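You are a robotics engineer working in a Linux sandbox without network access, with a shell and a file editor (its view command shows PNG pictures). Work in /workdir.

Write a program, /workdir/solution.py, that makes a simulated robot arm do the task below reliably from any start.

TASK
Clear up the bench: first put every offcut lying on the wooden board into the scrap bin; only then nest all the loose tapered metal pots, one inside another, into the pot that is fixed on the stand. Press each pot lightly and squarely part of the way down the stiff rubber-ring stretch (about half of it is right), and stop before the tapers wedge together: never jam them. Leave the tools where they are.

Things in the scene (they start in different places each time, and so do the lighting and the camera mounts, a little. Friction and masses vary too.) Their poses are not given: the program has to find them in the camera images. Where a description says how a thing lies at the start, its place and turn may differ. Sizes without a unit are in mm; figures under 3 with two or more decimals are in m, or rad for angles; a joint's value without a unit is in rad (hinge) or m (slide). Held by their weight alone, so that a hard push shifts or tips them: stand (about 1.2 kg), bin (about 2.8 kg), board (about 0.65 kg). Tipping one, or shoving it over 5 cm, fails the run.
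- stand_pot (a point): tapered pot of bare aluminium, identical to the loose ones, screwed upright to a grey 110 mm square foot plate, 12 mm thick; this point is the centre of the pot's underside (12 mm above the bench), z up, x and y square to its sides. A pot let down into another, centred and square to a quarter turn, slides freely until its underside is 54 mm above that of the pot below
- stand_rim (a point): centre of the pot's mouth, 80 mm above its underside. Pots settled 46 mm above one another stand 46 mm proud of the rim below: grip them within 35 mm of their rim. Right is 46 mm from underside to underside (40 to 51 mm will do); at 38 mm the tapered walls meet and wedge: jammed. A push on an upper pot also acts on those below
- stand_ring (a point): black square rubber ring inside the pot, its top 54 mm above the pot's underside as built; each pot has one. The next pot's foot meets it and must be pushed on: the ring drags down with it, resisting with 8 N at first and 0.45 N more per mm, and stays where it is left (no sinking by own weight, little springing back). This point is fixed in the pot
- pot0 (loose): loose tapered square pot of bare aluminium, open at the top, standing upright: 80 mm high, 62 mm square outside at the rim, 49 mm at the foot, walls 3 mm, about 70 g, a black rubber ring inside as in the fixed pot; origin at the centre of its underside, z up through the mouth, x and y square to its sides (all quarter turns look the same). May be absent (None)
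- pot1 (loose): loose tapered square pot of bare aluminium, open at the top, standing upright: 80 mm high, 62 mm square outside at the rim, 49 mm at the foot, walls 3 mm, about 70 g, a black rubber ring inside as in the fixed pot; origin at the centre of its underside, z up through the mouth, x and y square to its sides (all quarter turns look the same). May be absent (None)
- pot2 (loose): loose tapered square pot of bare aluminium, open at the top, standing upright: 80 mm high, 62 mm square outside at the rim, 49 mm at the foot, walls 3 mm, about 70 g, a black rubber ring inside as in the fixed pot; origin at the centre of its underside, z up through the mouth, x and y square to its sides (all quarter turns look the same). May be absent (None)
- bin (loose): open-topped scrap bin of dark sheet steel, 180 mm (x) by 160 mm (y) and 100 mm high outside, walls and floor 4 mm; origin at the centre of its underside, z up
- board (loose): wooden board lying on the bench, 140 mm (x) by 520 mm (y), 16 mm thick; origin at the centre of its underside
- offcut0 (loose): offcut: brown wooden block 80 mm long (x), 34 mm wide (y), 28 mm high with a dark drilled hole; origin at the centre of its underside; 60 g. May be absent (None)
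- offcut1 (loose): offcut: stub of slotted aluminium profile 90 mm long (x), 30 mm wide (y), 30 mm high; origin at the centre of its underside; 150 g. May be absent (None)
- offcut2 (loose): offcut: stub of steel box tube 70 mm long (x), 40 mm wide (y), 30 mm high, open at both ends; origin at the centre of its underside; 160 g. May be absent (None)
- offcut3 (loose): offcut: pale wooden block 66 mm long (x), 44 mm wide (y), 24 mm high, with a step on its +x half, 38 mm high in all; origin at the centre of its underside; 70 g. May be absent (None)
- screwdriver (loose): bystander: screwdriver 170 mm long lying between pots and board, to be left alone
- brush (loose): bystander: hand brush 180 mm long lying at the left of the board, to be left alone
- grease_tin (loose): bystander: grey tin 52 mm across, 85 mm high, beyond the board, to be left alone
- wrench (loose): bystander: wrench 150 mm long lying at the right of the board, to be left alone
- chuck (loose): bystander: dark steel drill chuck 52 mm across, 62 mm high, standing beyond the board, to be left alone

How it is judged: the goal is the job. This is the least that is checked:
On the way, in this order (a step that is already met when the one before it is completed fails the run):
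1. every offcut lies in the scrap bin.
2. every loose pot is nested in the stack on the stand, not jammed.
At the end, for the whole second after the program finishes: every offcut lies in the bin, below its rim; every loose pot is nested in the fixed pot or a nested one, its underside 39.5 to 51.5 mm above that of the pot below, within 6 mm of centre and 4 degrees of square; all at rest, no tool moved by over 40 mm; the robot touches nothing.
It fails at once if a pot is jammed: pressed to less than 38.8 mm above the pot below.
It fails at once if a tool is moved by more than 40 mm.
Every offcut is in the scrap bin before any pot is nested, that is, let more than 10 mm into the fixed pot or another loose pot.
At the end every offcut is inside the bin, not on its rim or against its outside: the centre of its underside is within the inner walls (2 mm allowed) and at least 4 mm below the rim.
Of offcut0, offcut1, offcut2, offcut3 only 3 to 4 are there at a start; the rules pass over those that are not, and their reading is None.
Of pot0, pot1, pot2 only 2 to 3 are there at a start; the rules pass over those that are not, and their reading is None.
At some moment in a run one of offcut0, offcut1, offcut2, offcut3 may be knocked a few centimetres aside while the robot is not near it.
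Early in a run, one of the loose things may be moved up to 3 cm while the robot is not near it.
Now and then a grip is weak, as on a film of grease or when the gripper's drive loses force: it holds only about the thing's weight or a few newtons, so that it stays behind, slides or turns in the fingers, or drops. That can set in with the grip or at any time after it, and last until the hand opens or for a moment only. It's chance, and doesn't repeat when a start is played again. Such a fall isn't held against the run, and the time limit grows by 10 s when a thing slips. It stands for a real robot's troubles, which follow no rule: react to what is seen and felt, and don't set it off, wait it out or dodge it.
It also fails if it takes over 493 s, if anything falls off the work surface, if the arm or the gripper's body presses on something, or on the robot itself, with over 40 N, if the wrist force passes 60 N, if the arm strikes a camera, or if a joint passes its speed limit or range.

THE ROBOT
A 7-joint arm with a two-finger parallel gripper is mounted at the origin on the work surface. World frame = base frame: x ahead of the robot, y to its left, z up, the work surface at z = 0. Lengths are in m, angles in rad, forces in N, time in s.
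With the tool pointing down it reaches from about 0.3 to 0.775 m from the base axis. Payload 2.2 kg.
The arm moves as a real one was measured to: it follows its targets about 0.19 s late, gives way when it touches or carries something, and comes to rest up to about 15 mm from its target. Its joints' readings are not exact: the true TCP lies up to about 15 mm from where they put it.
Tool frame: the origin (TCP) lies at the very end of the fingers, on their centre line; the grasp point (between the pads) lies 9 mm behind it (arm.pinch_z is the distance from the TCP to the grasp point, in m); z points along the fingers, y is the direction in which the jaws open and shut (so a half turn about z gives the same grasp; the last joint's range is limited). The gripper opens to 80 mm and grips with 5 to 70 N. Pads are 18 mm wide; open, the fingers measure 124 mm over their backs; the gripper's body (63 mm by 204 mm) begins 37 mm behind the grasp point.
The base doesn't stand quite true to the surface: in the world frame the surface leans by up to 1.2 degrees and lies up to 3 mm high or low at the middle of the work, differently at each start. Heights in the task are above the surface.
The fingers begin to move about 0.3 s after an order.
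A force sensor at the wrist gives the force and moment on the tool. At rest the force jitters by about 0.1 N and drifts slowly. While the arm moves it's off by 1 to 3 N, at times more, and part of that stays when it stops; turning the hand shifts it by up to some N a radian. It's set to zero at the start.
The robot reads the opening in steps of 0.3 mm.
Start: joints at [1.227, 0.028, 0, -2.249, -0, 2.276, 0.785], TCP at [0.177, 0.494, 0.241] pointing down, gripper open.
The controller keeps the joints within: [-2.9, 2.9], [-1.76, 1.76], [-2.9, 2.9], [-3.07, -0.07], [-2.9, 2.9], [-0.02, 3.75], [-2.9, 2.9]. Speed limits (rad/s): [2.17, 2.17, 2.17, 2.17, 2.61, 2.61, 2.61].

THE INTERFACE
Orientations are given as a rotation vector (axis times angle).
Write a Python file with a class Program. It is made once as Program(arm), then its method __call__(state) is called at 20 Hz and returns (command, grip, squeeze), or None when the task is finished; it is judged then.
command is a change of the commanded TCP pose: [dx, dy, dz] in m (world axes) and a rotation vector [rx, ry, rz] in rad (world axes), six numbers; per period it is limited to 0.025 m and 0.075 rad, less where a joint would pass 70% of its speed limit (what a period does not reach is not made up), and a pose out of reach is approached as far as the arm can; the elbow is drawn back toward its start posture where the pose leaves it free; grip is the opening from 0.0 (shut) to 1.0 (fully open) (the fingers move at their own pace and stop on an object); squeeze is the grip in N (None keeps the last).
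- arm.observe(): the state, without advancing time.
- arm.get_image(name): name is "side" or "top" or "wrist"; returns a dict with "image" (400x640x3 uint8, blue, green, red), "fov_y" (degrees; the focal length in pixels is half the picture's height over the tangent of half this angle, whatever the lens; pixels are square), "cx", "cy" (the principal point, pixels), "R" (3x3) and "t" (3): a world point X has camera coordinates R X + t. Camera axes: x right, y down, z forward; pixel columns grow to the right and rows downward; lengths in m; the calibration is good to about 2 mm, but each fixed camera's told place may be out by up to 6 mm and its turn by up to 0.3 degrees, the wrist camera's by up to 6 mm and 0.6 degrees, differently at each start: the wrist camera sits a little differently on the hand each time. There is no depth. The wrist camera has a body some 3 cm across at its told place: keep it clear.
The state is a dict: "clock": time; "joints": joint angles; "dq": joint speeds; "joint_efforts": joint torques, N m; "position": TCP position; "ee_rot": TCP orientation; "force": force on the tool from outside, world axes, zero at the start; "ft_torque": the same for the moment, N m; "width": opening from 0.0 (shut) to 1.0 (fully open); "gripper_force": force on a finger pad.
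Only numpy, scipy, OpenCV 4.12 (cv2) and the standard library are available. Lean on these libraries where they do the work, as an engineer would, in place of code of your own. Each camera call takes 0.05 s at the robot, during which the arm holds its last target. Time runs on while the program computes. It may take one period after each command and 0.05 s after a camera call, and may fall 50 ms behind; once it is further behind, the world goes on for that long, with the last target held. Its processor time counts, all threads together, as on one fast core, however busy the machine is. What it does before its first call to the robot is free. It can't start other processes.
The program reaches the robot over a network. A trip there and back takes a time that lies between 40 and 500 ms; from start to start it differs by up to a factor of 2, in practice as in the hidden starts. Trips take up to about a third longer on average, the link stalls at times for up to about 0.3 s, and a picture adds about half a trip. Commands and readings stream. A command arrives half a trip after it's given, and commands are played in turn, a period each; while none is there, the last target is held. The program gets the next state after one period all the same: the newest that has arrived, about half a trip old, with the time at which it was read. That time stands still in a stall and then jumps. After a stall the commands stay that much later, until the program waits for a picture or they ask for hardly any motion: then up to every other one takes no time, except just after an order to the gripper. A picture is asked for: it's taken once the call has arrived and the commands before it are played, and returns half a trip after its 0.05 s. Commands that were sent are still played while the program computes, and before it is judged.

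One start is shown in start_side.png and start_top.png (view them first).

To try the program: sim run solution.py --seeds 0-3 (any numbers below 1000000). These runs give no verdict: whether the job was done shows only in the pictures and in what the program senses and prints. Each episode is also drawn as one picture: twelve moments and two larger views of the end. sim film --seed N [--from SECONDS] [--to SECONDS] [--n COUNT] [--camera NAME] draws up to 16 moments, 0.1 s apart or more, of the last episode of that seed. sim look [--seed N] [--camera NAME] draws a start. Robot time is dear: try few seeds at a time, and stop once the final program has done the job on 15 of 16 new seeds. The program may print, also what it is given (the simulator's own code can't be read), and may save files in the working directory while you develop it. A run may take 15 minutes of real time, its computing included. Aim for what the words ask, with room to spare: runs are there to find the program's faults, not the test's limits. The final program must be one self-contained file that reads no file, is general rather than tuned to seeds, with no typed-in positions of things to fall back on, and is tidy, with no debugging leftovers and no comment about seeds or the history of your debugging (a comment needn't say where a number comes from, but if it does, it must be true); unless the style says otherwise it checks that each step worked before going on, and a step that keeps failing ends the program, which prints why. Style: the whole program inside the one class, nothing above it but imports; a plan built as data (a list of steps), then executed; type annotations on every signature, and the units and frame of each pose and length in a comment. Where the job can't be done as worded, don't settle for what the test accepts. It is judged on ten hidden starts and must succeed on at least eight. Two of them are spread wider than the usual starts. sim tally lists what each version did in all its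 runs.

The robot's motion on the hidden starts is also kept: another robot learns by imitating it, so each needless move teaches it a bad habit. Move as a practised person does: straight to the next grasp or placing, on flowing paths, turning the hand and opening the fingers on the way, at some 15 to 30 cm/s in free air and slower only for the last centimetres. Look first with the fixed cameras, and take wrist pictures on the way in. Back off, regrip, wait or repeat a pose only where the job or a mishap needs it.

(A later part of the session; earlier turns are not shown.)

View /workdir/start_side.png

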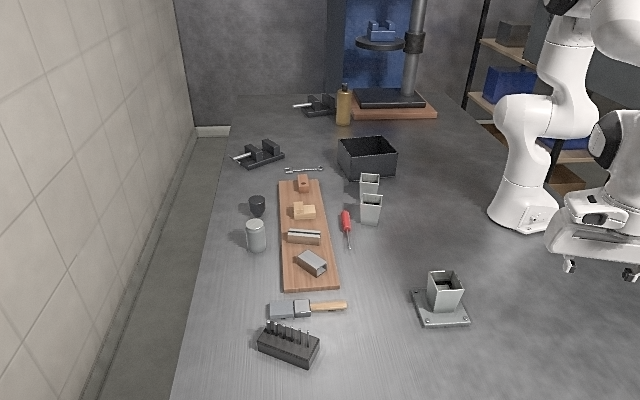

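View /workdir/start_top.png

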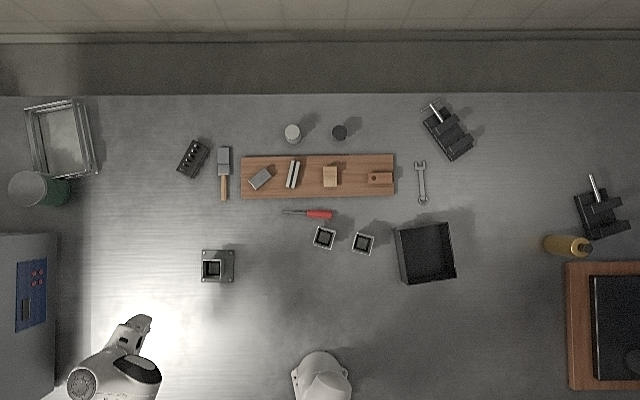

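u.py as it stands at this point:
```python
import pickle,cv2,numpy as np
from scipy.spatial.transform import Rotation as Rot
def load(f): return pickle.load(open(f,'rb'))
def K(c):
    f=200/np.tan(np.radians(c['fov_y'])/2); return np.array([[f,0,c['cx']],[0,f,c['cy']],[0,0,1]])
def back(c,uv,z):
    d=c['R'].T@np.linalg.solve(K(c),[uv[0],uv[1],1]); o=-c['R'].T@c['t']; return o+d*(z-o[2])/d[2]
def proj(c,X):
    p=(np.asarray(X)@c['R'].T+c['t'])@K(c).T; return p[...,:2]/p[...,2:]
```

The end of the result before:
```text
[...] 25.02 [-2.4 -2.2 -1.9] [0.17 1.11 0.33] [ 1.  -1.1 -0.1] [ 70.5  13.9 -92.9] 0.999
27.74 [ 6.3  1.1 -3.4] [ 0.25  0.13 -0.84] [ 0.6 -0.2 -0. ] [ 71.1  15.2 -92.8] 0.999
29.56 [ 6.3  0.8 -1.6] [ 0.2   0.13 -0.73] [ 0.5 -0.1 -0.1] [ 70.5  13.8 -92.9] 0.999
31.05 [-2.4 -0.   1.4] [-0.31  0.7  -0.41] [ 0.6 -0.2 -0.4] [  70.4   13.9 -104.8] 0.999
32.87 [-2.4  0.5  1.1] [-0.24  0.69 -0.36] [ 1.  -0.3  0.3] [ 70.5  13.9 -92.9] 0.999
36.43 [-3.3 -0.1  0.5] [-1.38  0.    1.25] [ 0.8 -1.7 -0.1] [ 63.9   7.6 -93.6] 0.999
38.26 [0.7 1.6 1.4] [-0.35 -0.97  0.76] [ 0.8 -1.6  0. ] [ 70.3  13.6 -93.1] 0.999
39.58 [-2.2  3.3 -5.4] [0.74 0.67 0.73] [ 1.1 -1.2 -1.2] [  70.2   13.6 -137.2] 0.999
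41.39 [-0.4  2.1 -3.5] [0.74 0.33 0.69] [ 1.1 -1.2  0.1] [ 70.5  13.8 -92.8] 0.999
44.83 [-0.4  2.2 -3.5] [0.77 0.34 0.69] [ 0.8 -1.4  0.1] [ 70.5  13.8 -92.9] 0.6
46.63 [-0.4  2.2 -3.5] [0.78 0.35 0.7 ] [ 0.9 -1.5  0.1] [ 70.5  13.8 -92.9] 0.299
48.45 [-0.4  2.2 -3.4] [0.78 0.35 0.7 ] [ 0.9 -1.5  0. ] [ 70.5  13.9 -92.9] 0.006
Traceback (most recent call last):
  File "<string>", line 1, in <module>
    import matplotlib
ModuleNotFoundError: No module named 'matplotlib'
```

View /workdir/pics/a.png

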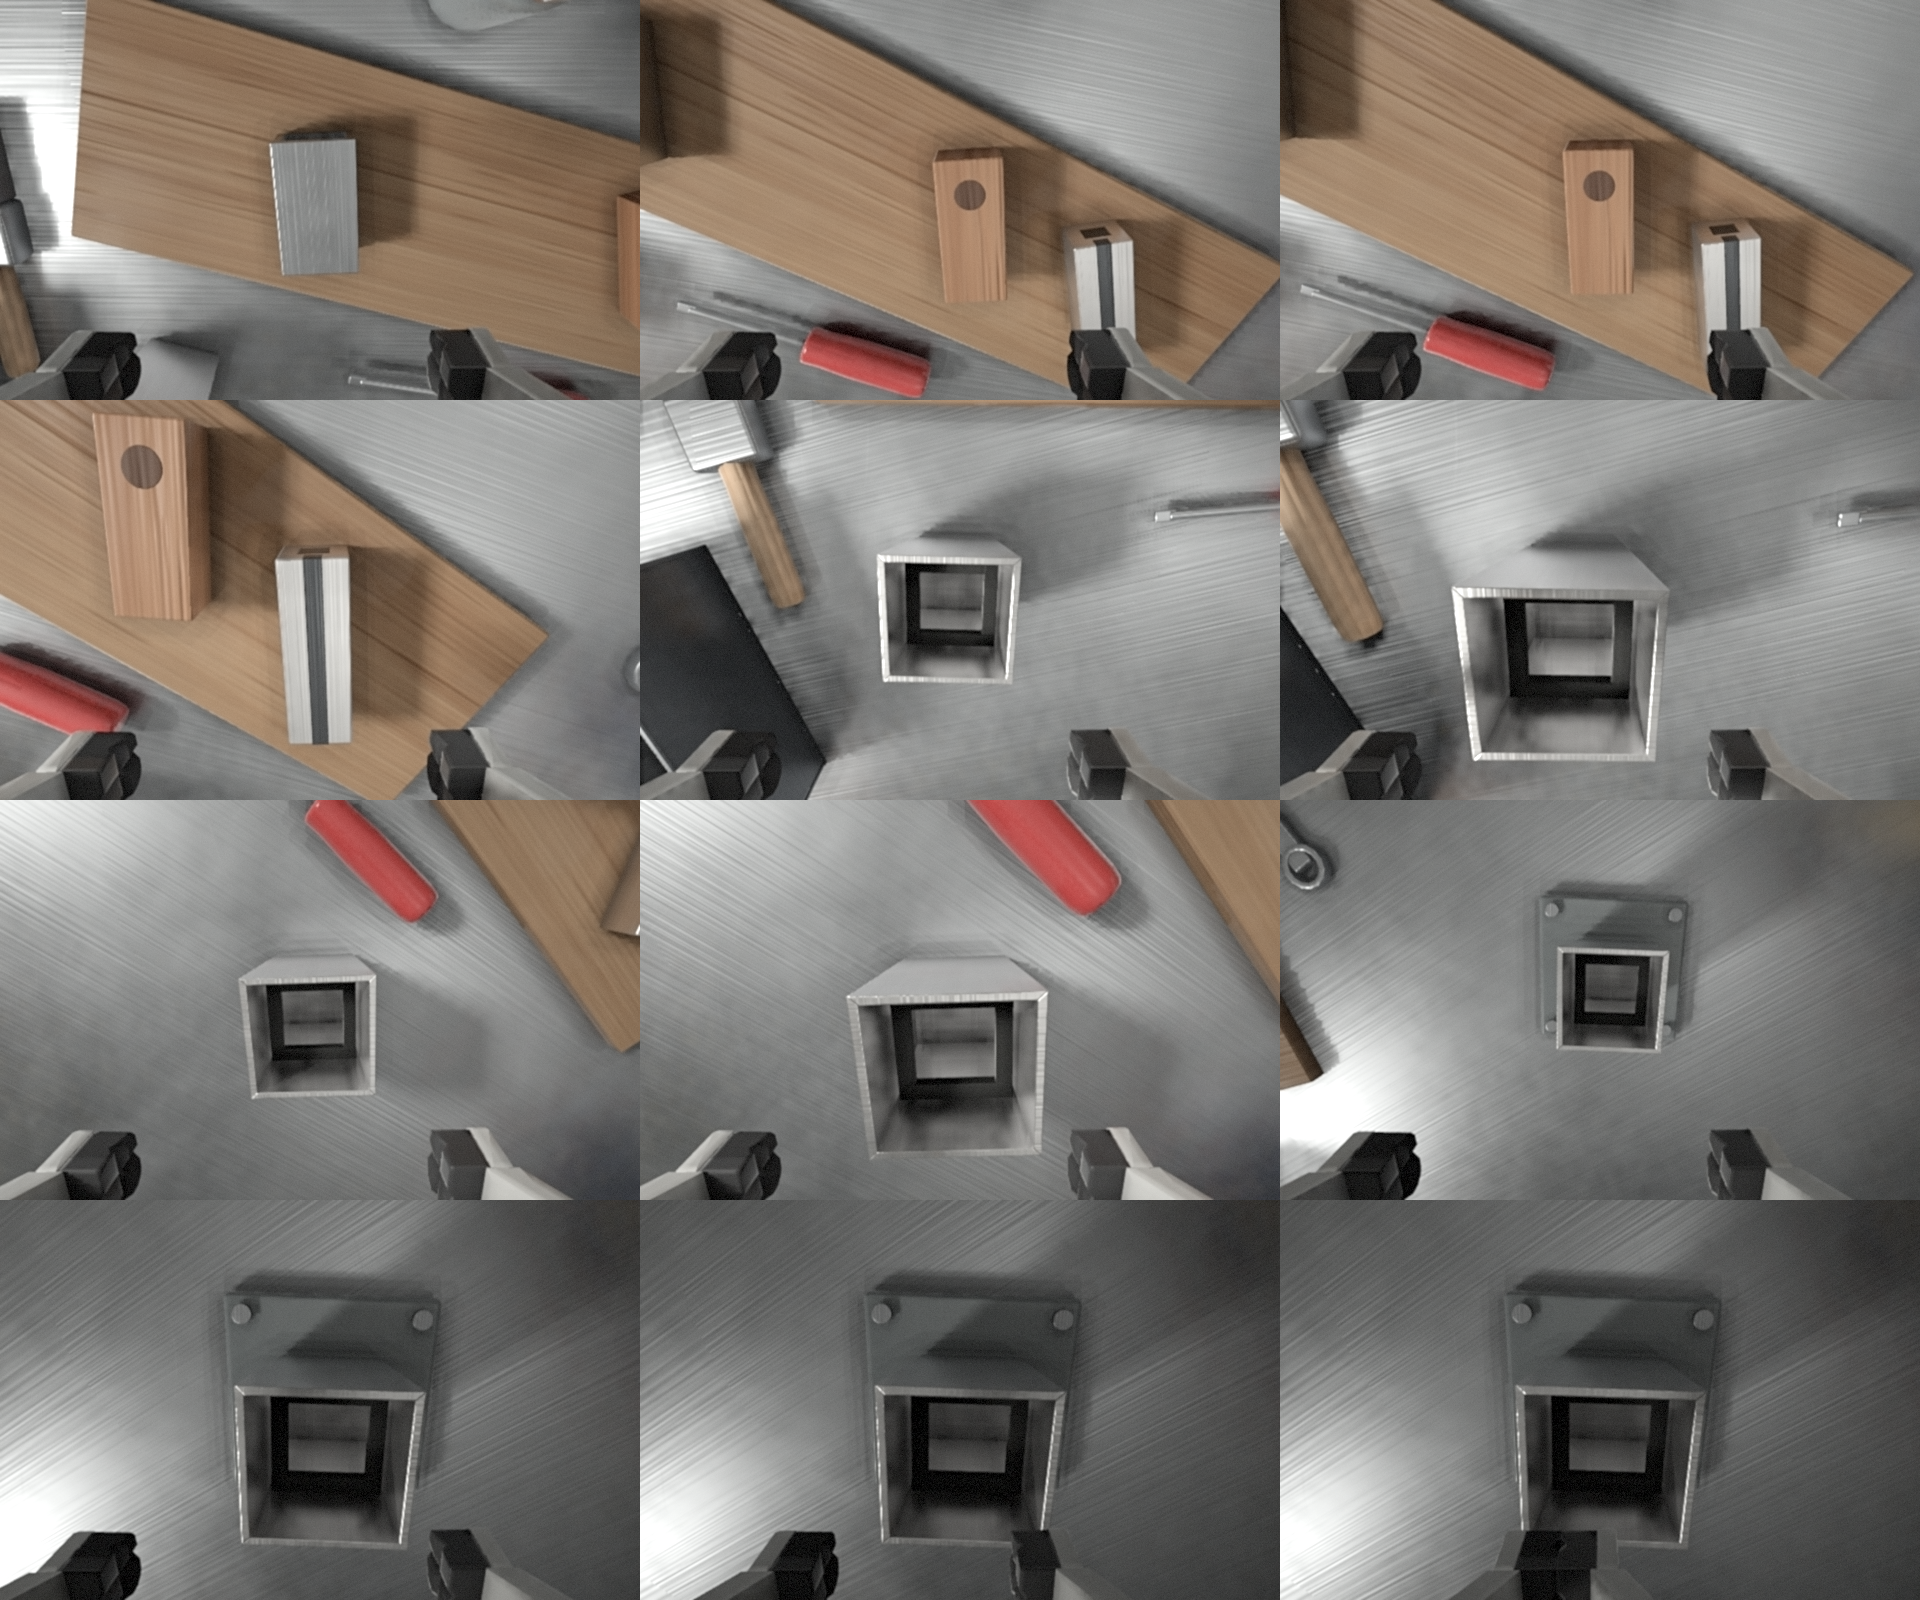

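```bash
cd /workdir; cat > v2.py <<'E'
from u import *
np.set_printoptions(suppress=True,linewidth=200)
log,pics=load('data/p1.pkl')
for i,l in enumerate(log[:175]):
    print(i,round(l['clock'],2),(l['cp']*1e3).round(1),(l['position']*1e3).round(1),l['force'].round(1))
E
python3 v2.py | awk 'NR>50'; python3 -c "
from u import *
log,pics=load('data/p1.pkl')
W=[p for p in pics if p['name']=='wrist']
cv2.imwrite('pics/a.png',np.vstack([cv2.resize(W[i]['image'][y:y+200,100:520],None,fx=4,fy=4,interpolation=cv2.INTER_CUBIC) for i,y in ((12,170),(16,200))]))"
```

View /workdir/pics/a.png

```text
50 3.07 [562.3 217.6 171.1] [413.3 313.4 201.9] [0.5 0.1 0.1]
51 3.12 [570.9 211.4 169.6] [422.8 306.  200.3] [ 1.  -0.3 -0.4]
52 3.17 [579.2 205.4 168. ] [432.4 298.8 198.8] [ 0.2 -0.3 -0.7]
53 3.22 [587.3 199.6 166.5] [442.  291.6 197.2] [ 0.4 -1.1  0.5]
54 3.26 [595.2 193.9 165.1] [450.  285.7 195.9] [ 1.1 -0.1  0.1]
55 3.32 [602.8 188.4 163.7] [461.4 277.5 194. ] [ 1.3 -1.5 -0.1]
56 3.36 [610.1 183.2 162.3] [469.5 271.6 192.6] [ 0.5 -1.2 -0.4]
57 3.42 [617.1 178.1 161. ] [480.8 263.6 190.7] [-0.  -0.7  0.3]
58 3.47 [623.8 173.3 159.8] [490.4 256.7 188.9] [ 0.5 -0.3 -0.1]
59 3.52 [630.2 168.7 158.6] [500.1 249.9 187.1] [ 1.1 -0.1 -0.6]
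60 3.57 [636.2 164.4 157.5] [509.7 243.2 185.3] [ 0.9 -1.5 -0.1]
61 3.62 [641.9 160.3 156.5] [519.2 236.5 183.5] [ 0.5 -0.9 -0.9]
62 3.66 [647.2 156.5 155.5] [527.  231.1 182. ] [ 0.5 -0.9 -0.5]
63 3.72 [652.1 152.9 154.6] [538.  223.6 179.8] [ 0.6 -0.9 -0.2]
64 3.77 [656.6 149.7 153.8] [547.2 217.3 178. ] [ 1.1 -1.   0.3]
65 3.82 [660.8 146.7 153. ] [556.3 211.1 176.2] [ 1.9 -0.6 -0. ]
66 3.87 [664.4 144.  152.3] [565.2 204.9 174.4] [ 1.4 -0.5 -0.4]
67 3.92 [667.7 141.7 151.7] [573.6 198.7 172.6] [ 1.2 -0.5 -0.8]
68 3.97 [670.5 139.7 151.2] [581.7 192.6 170.9] [ 0.8 -0.8 -0.5]
69 4.01 [672.8 138.  150.8] [588.2 187.7 169.6] [ 1.  -0.1 -0.3]
70 4.07 [674.6 136.7 150.4] [597.1 180.9 167.9] [ 1.  -1.   0.9]
71 4.12 [675.9 135.8 150.2] [604.4 175.3 166.6] [ 1.5 -1.6 -0. ]
72 4.17 [676.7 135.2 150. ] [611.4 170.  165.4] [ 0.9 -1.7 -0.1]
73 4.22 [677. 135. 150.] [618.1 165.1 164.2] [ 1.5 -1.5  0.5]
74 4.27 [677. 135. 150.] [624.5 160.6 163. ] [ 1.3 -1.5  0.1]
75 5.13 [677. 135. 150.] [675.3 131.4 150.7] [ 0.6 -1.1 -0.2]
76 5.17 [677. 135. 150.] [675.3 131.7 150.8] [ 0.7 -1.3 -0.1]
77 5.23 [677. 135. 150.] [675.3 132.  150.9] [ 0.9 -1.2  0.2]
78 5.28 [677. 135. 150.] [675.4 132.2 151. ] [ 1.  -1.1 -0.1]
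79 5.33 [677. 135. 150.] [675.4 132.2 151. ] [ 0.9 -1.  -0.1]
80 5.38 [677. 135. 150.] [675.4 132.2 151.1] [ 1.  -1.   0.1]
81 5.43 [677. 135. 150.] [675.4 132.2 151.1] [ 0.8 -0.9 -0.2]
82 5.47 [677. 135. 150.] [675.4 132.2 151.1] [ 0.8 -1.1 -0. ]
83 5.53 [677. 135. 150.] [675.4 132.2 151.1] [ 0.8 -1.1 -0.2]
84 5.58 [677. 135. 150.] [675.4 132.2 151.1] [ 0.9 -1.  -0.3]
85 5.63 [677. 135. 150.] [675.4 132.2 151.1] [ 0.8 -1.1  0.1]
86 5.67 [677. 135. 150.] [675.4 132.2 151.1] [ 1.1 -1.1  0.1]
87 5.73 [677. 135. 150.] [675.4 132.4 151. ] [ 1.  -1.2  0.4]
88 5.78 [677. 135. 150.] [675.3 132.6 151. ] [ 0.9 -1.3  0. ]
89 5.83 [677. 135. 150.] [675.3 133.  150.9] [ 0.9 -1.  -0.2]
90 5.88 [677. 135. 150.] [675.2 133.3 150.7] [ 1.  -1.1  0.2]
91 5.93 [677. 135. 150.] [675.2 133.6 150.6] [ 1.2 -0.8 -0.1]
92 5.98 [677. 135. 150.] [675.2 133.9 150.5] [ 0.9 -1.   0.1]
93 6.03 [677. 135. 150.] [675.2 134.1 150.3] [ 1.1 -0.9 -0.1]
94 6.08 [676.8 133.9 150. ] [675.2 134.2 150.2] [ 1.  -0.8 -0.3]
95 6.97 [676.3 130.9 150. ] [675.9 134.2 149.3] [ 0.8 -0.9 -0.1]
96 7.01 [675.5 126.  150. ] [675.9 134.2 149.3] [ 1. -1.  0.]
97 7.07 [674.4 119.4 150. ] [675.9 134.3 149.3] [ 0.9 -0.9 -0.1]
98 7.12 [673.  111.5 150. ] [675.9 134.3 149.3] [ 0.9 -0.9 -0.1]
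99 7.17 [671.4 102.3 150. ] [675.9 134.4 149.3] [ 0.9 -0.7 -0. ]
100 7.22 [669.7  92.  150. ] [675.9 134.4 149.3] [ 0.8 -0.8 -0.1]
101 7.27 [667.8  80.9 150. ] [675.9 134.4 149.3] [ 0.7 -0.8 -0.2]
102 7.31 [665.8  69.1 150. ] [675.9 134.4 149.3] [ 1.1 -0.8 -0.2]
103 7.37 [663.7  56.9 150. ] [675.9 134.4 149.3] [ 0.9 -0.7 -0.2]
104 7.41 [661.6  44.3 150. ] [675.9 134.4 149.3] [ 0.8 -0.9 -0. ]
105 7.47 [659.4  31.7 150. ] [675.9 134.4 149.3] [ 0.9 -1.  -0. ]
106 7.51 [657.3  19.1 150. ] [675.9 134.4 149.3] [ 0.8 -0.6 -0.2]
107 7.57 [655.2   6.9 150. ] [675.9 134.2 149.3] [ 1.  -0.5 -0. ]
108 7.62 [653.2  -4.9 150. ] [676.  133.6 149.2] [ 0.9 -0.2 -0.1]
109 7.67 [651.3 -16.  150. ] [676.3 132.1 149.1] [ 0.8 -0.  -0.6]
110 7.71 [649.6 -26.3 150. ] [676.6 130.  149.1] [ 0.7  0.3 -0.2]
111 7.77 [648.  -35.5 150. ] [677.4 125.3 148.9] [0.9 0.4 0.3]
112 7.82 [646.6 -43.4 150. ] [677.9 119.5 148.4] [1.3 0.6 0. ]
113 7.86 [645.5 -50.  150. ] [678.1 113.2 147.7] [ 1.6 -0.1  0.7]
114 7.91 [644.7 -54.9 150. ] [677.9 104.3 146.7] [1.1 0.8 0.5]
115 7.97 [644.2 -57.9 150. ] [676.9  92.  145.7] [ 1.1 -0.1 -0. ]
116 8.01 [644. -59. 150.] [675.9  82.3 145.1] [ 0.9 -0.7 -0.4]
117 8.07 [644. -59. 150.] [674.   67.7 144.7] [ 0.6  0.2 -0.3]
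118 8.93 [644. -59. 150.] [648.2 -61.1 147.5] [ 0.4 -0.6  0. ]
119 8.98 [644. -59. 150.] [648.3 -60.1 147.5] [ 0.7 -0.8  0.3]
120 9.03 [644. -59. 150.] [648.3 -59.5 147.5] [ 0.8 -0.8  0.1]
121 9.08 [644. -59. 150.] [648.4 -59.1 147.4] [ 0.5 -0.8 -0. ]
122 9.13 [644. -59. 150.] [648.4 -59.  147.4] [ 0.7 -0.8 -0.1]
123 9.18 [644. -59. 150.] [648.4 -59.  147.4] [ 0.7 -1.1  0.1]
124 9.23 [644. -59. 150.] [648.4 -59.  147.4] [ 0.7 -0.9 -0.1]
125 9.28 [644. -59. 150.] [648.4 -59.  147.4] [ 0.7 -0.9 -0. ]
126 9.33 [644. -59. 150.] [648.4 -59.  147.4] [ 0.7 -0.9 -0.1]
127 9.38 [644. -59. 150.] [648.4 -59.  147.4] [ 0.9 -0.7 -0.2]
128 9.43 [644. -59. 150.] [648.4 -59.  147.4] [ 0.7 -0.9  0. ]
129 9.48 [644. -59. 150.] [648.4 -59.  147.4] [ 0.9 -0.9 -0.1]
130 9.53 [644. -59. 150.] [648.4 -59.1 147.4] [ 0.9 -1.1 -0.2]
131 9.58 [644. -59. 150.] [648.4 -59.1 147.4] [ 0.7 -1.  -0.1]
132 9.63 [644. -59. 150.] [648.3 -59.1 147.4] [ 0.9 -0.9 -0.1]
133 9.68 [644. -59. 150.] [648.4 -59.  147.4] [ 0.6 -1.3  0. ]
134 9.73 [644. -59. 150.] [648.4 -58.9 147.4] [ 0.7 -0.9 -0.1]
135 9.78 [644. -59. 150.] [648.4 -58.8 147.3] [ 0.7 -1.1 -0.1]
136 9.83 [644. -59. 150.] [648.4 -58.7 147.3] [ 0.8 -1.1  0.1]
137 9.88 [644.  -59.  148.6] [648.4 -58.6 147.3] [ 0.9 -1.1 -0.1]
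138 10.75 [644.  -59.  144.8] [648.3 -59.1 147.3] [ 0.6 -0.8  0.1]
139 10.79 [644.  -59.  139.2] [648.3 -59.1 147.3] [ 0.8 -1.   0. ]
140 10.85 [644.  -59.  132.4] [648.3 -59.  147.3] [ 0.8 -0.9  0. ]
141 10.89 [644. -59. 125.] [648.3 -59.  147.3] [ 0.8 -1.   0.4]
142 10.94 [644.  -59.  117.6] [648.3 -59.  147.3] [ 0.9 -1.   0.2]
143 11.0 [644.  -59.  110.8] [648.3 -59.  147.3] [ 1.1 -0.8 -0.1]
144 11.05 [644.  -59.  105.2] [648.3 -59.  147.3] [ 0.9 -0.8  0.1]
145 11.1 [644.  -59.  101.4] [648.3 -59.  147.3] [ 0.9 -1.1  0.1]
146 11.15 [644. -59. 100.] [648.3 -59.  147.3] [ 0.9 -0.8 -0.1]
147 11.2 [644. -59. 100.] [648.3 -59.  147.3] [ 1.  -0.9  0.1]
148 12.07 [644. -59. 100.] [641.3 -58.5  99.1] [ 1.2 -0.6  0. ]
149 12.12 [644. -59. 100.] [641.4 -58.5  99.2] [ 1.1 -0.9  0. ]
150 12.18 [644. -59. 100.] [641.5 -58.5  99.2] [ 1.  -0.9 -0.1]
151 12.22 [644. -59. 100.] [641.5 -58.5  99.2] [ 0.8 -0.6 -0.1]
152 12.28 [644. -59. 100.] [641.5 -58.5  99.2] [ 1.  -0.9 -0.2]
153 12.32 [644. -59. 100.] [641.5 -58.5  99.2] [ 0.9 -0.6 -0.1]
154 12.38 [644. -59. 100.] [641.5 -58.5  99.2] [ 0.9 -0.6 -0.3]
155 12.43 [644. -59. 100.] [641.5 -58.5  99.2] [ 1.1 -0.5 -0.3]
156 12.47 [644. -59. 100.] [641.5 -58.5  99.2] [ 0.9 -0.6  0.2]
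157 12.52 [644. -59. 100.] [641.5 -58.5  99.2] [ 1.1 -0.7 -0.3]
158 12.57 [644. -59. 100.] [641.5 -58.5  99.2] [ 1.  -0.6 -0.2]
159 12.62 [644. -59. 100.] [641.5 -58.5  99.2] [ 1.  -0.7 -0. ]
160 12.68 [644. -59. 100.] [641.5 -58.5  99.2] [ 1.  -0.7 -0.1]
161 12.72 [644. -59. 100.] [641.5 -58.4  99.2] [ 0.9 -0.6 -0.3]
162 12.77 [644. -59. 100.] [641.5 -58.4  99.2] [ 1.1 -0.8 -0. ]
163 12.82 [644. -59. 100.] [641.5 -58.4  99.2] [ 1.1 -0.6 -0.1]
164 12.87 [644. -59. 100.] [641.5 -58.4  99.1] [ 1.  -0.7 -0. ]
165 12.93 [644. -59. 100.] [641.5 -58.4  99.1] [ 1.  -0.7 -0.1]
166 12.97 [644. -59. 100.] [641.5 -58.4  99.1] [ 1.1 -0.6 -0.1]
167 13.03 [643.1 -61.3 100.6] [641.5 -58.5  99.1] [ 1.1 -0.9 -0.1]
168 13.89 [640.6 -67.4 102.1] [641.5 -58.7  99. ] [ 1.  -0.6 -0.2]
169 13.95 [636.9 -76.5 104.3] [641.5 -58.7  99. ] [ 0.8 -0.6  0. ]
170 14.0 [632.4 -87.5 107. ] [641.5 -58.7  99. ] [ 1.1 -0.6  0. ]
171 14.05 [627.5 -99.5 110. ] [641.5 -58.6  99. ] [ 0.7 -0.6 -0. ]
172 14.09 [ 622.6 -111.5  113. ] [641.5 -58.6  99. ] [ 1.  -0.8 -0.2]
173 14.15 [ 618.1 -122.5  115.7] [641.5 -58.6  99. ] [ 0.9 -0.5  0. ]
174 14.2 [ 614.4 -131.6  117.9] [641.5 -58.6  98.9] [ 1.1 -0.6 -0.1]
```

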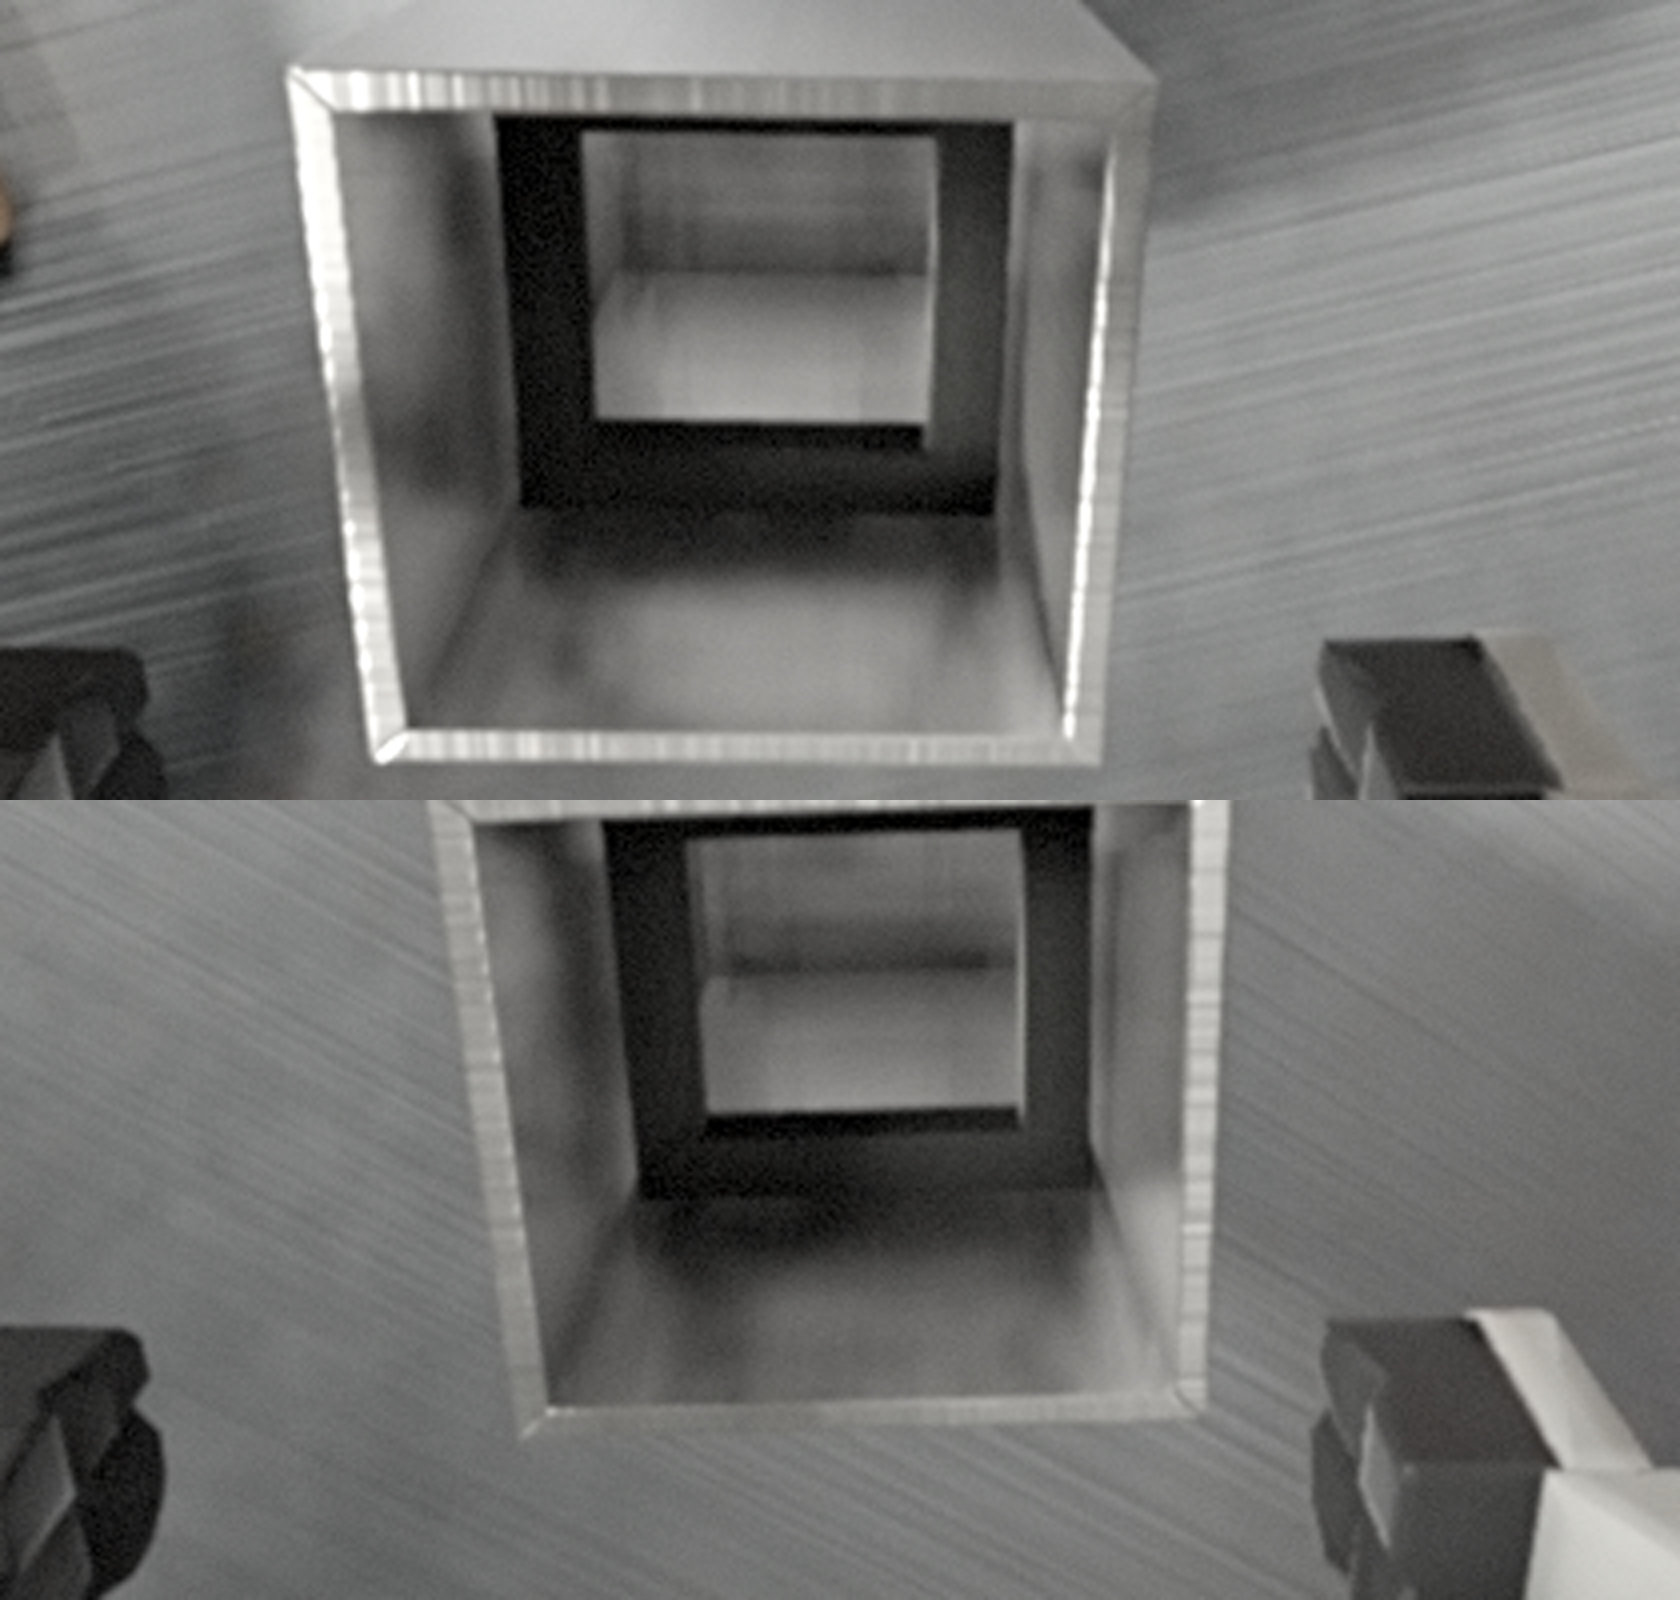

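```bash
cd /workdir; python3 -c "
from u import *
log,pics=load('data/p1.pkl')
W=[p for p in pics if p['name']=='wrist']
o=[]
for im in (W[0]['image'],W[14]['image'],load('data/s1.pkl')['wrist']['image'],W[22]['image']):
    im=(255*(im/255.)**.6).astype(np.uint8)
    xs=(40,400) if len(o)<3 else (150,260)
    o.append(np.hstack([cv2.resize(im[310:400,x:x+140],None,fx=6,fy=6,interpolation=cv2.INTER_CUBIC) for x in xs]))
cv2.imwrite('pics/a.png',np.vstack(o))
c=W[0];s=c['st'];R=Rot.from_rotvec(s['ee_rot'])
for p in [(.009,.04,0),(.009,-.04,0),(.009,.04,-.018),(-.009,.04,0)]: print(proj(c,s['position']+R.apply(p)))
"
```

View /workdir/pics/a.png

```text
[419.66679202 307.56006196]
[128.63942911 307.55824854]
[437.49899761 351.89847776]
[414.78892935 361.09754693]
```

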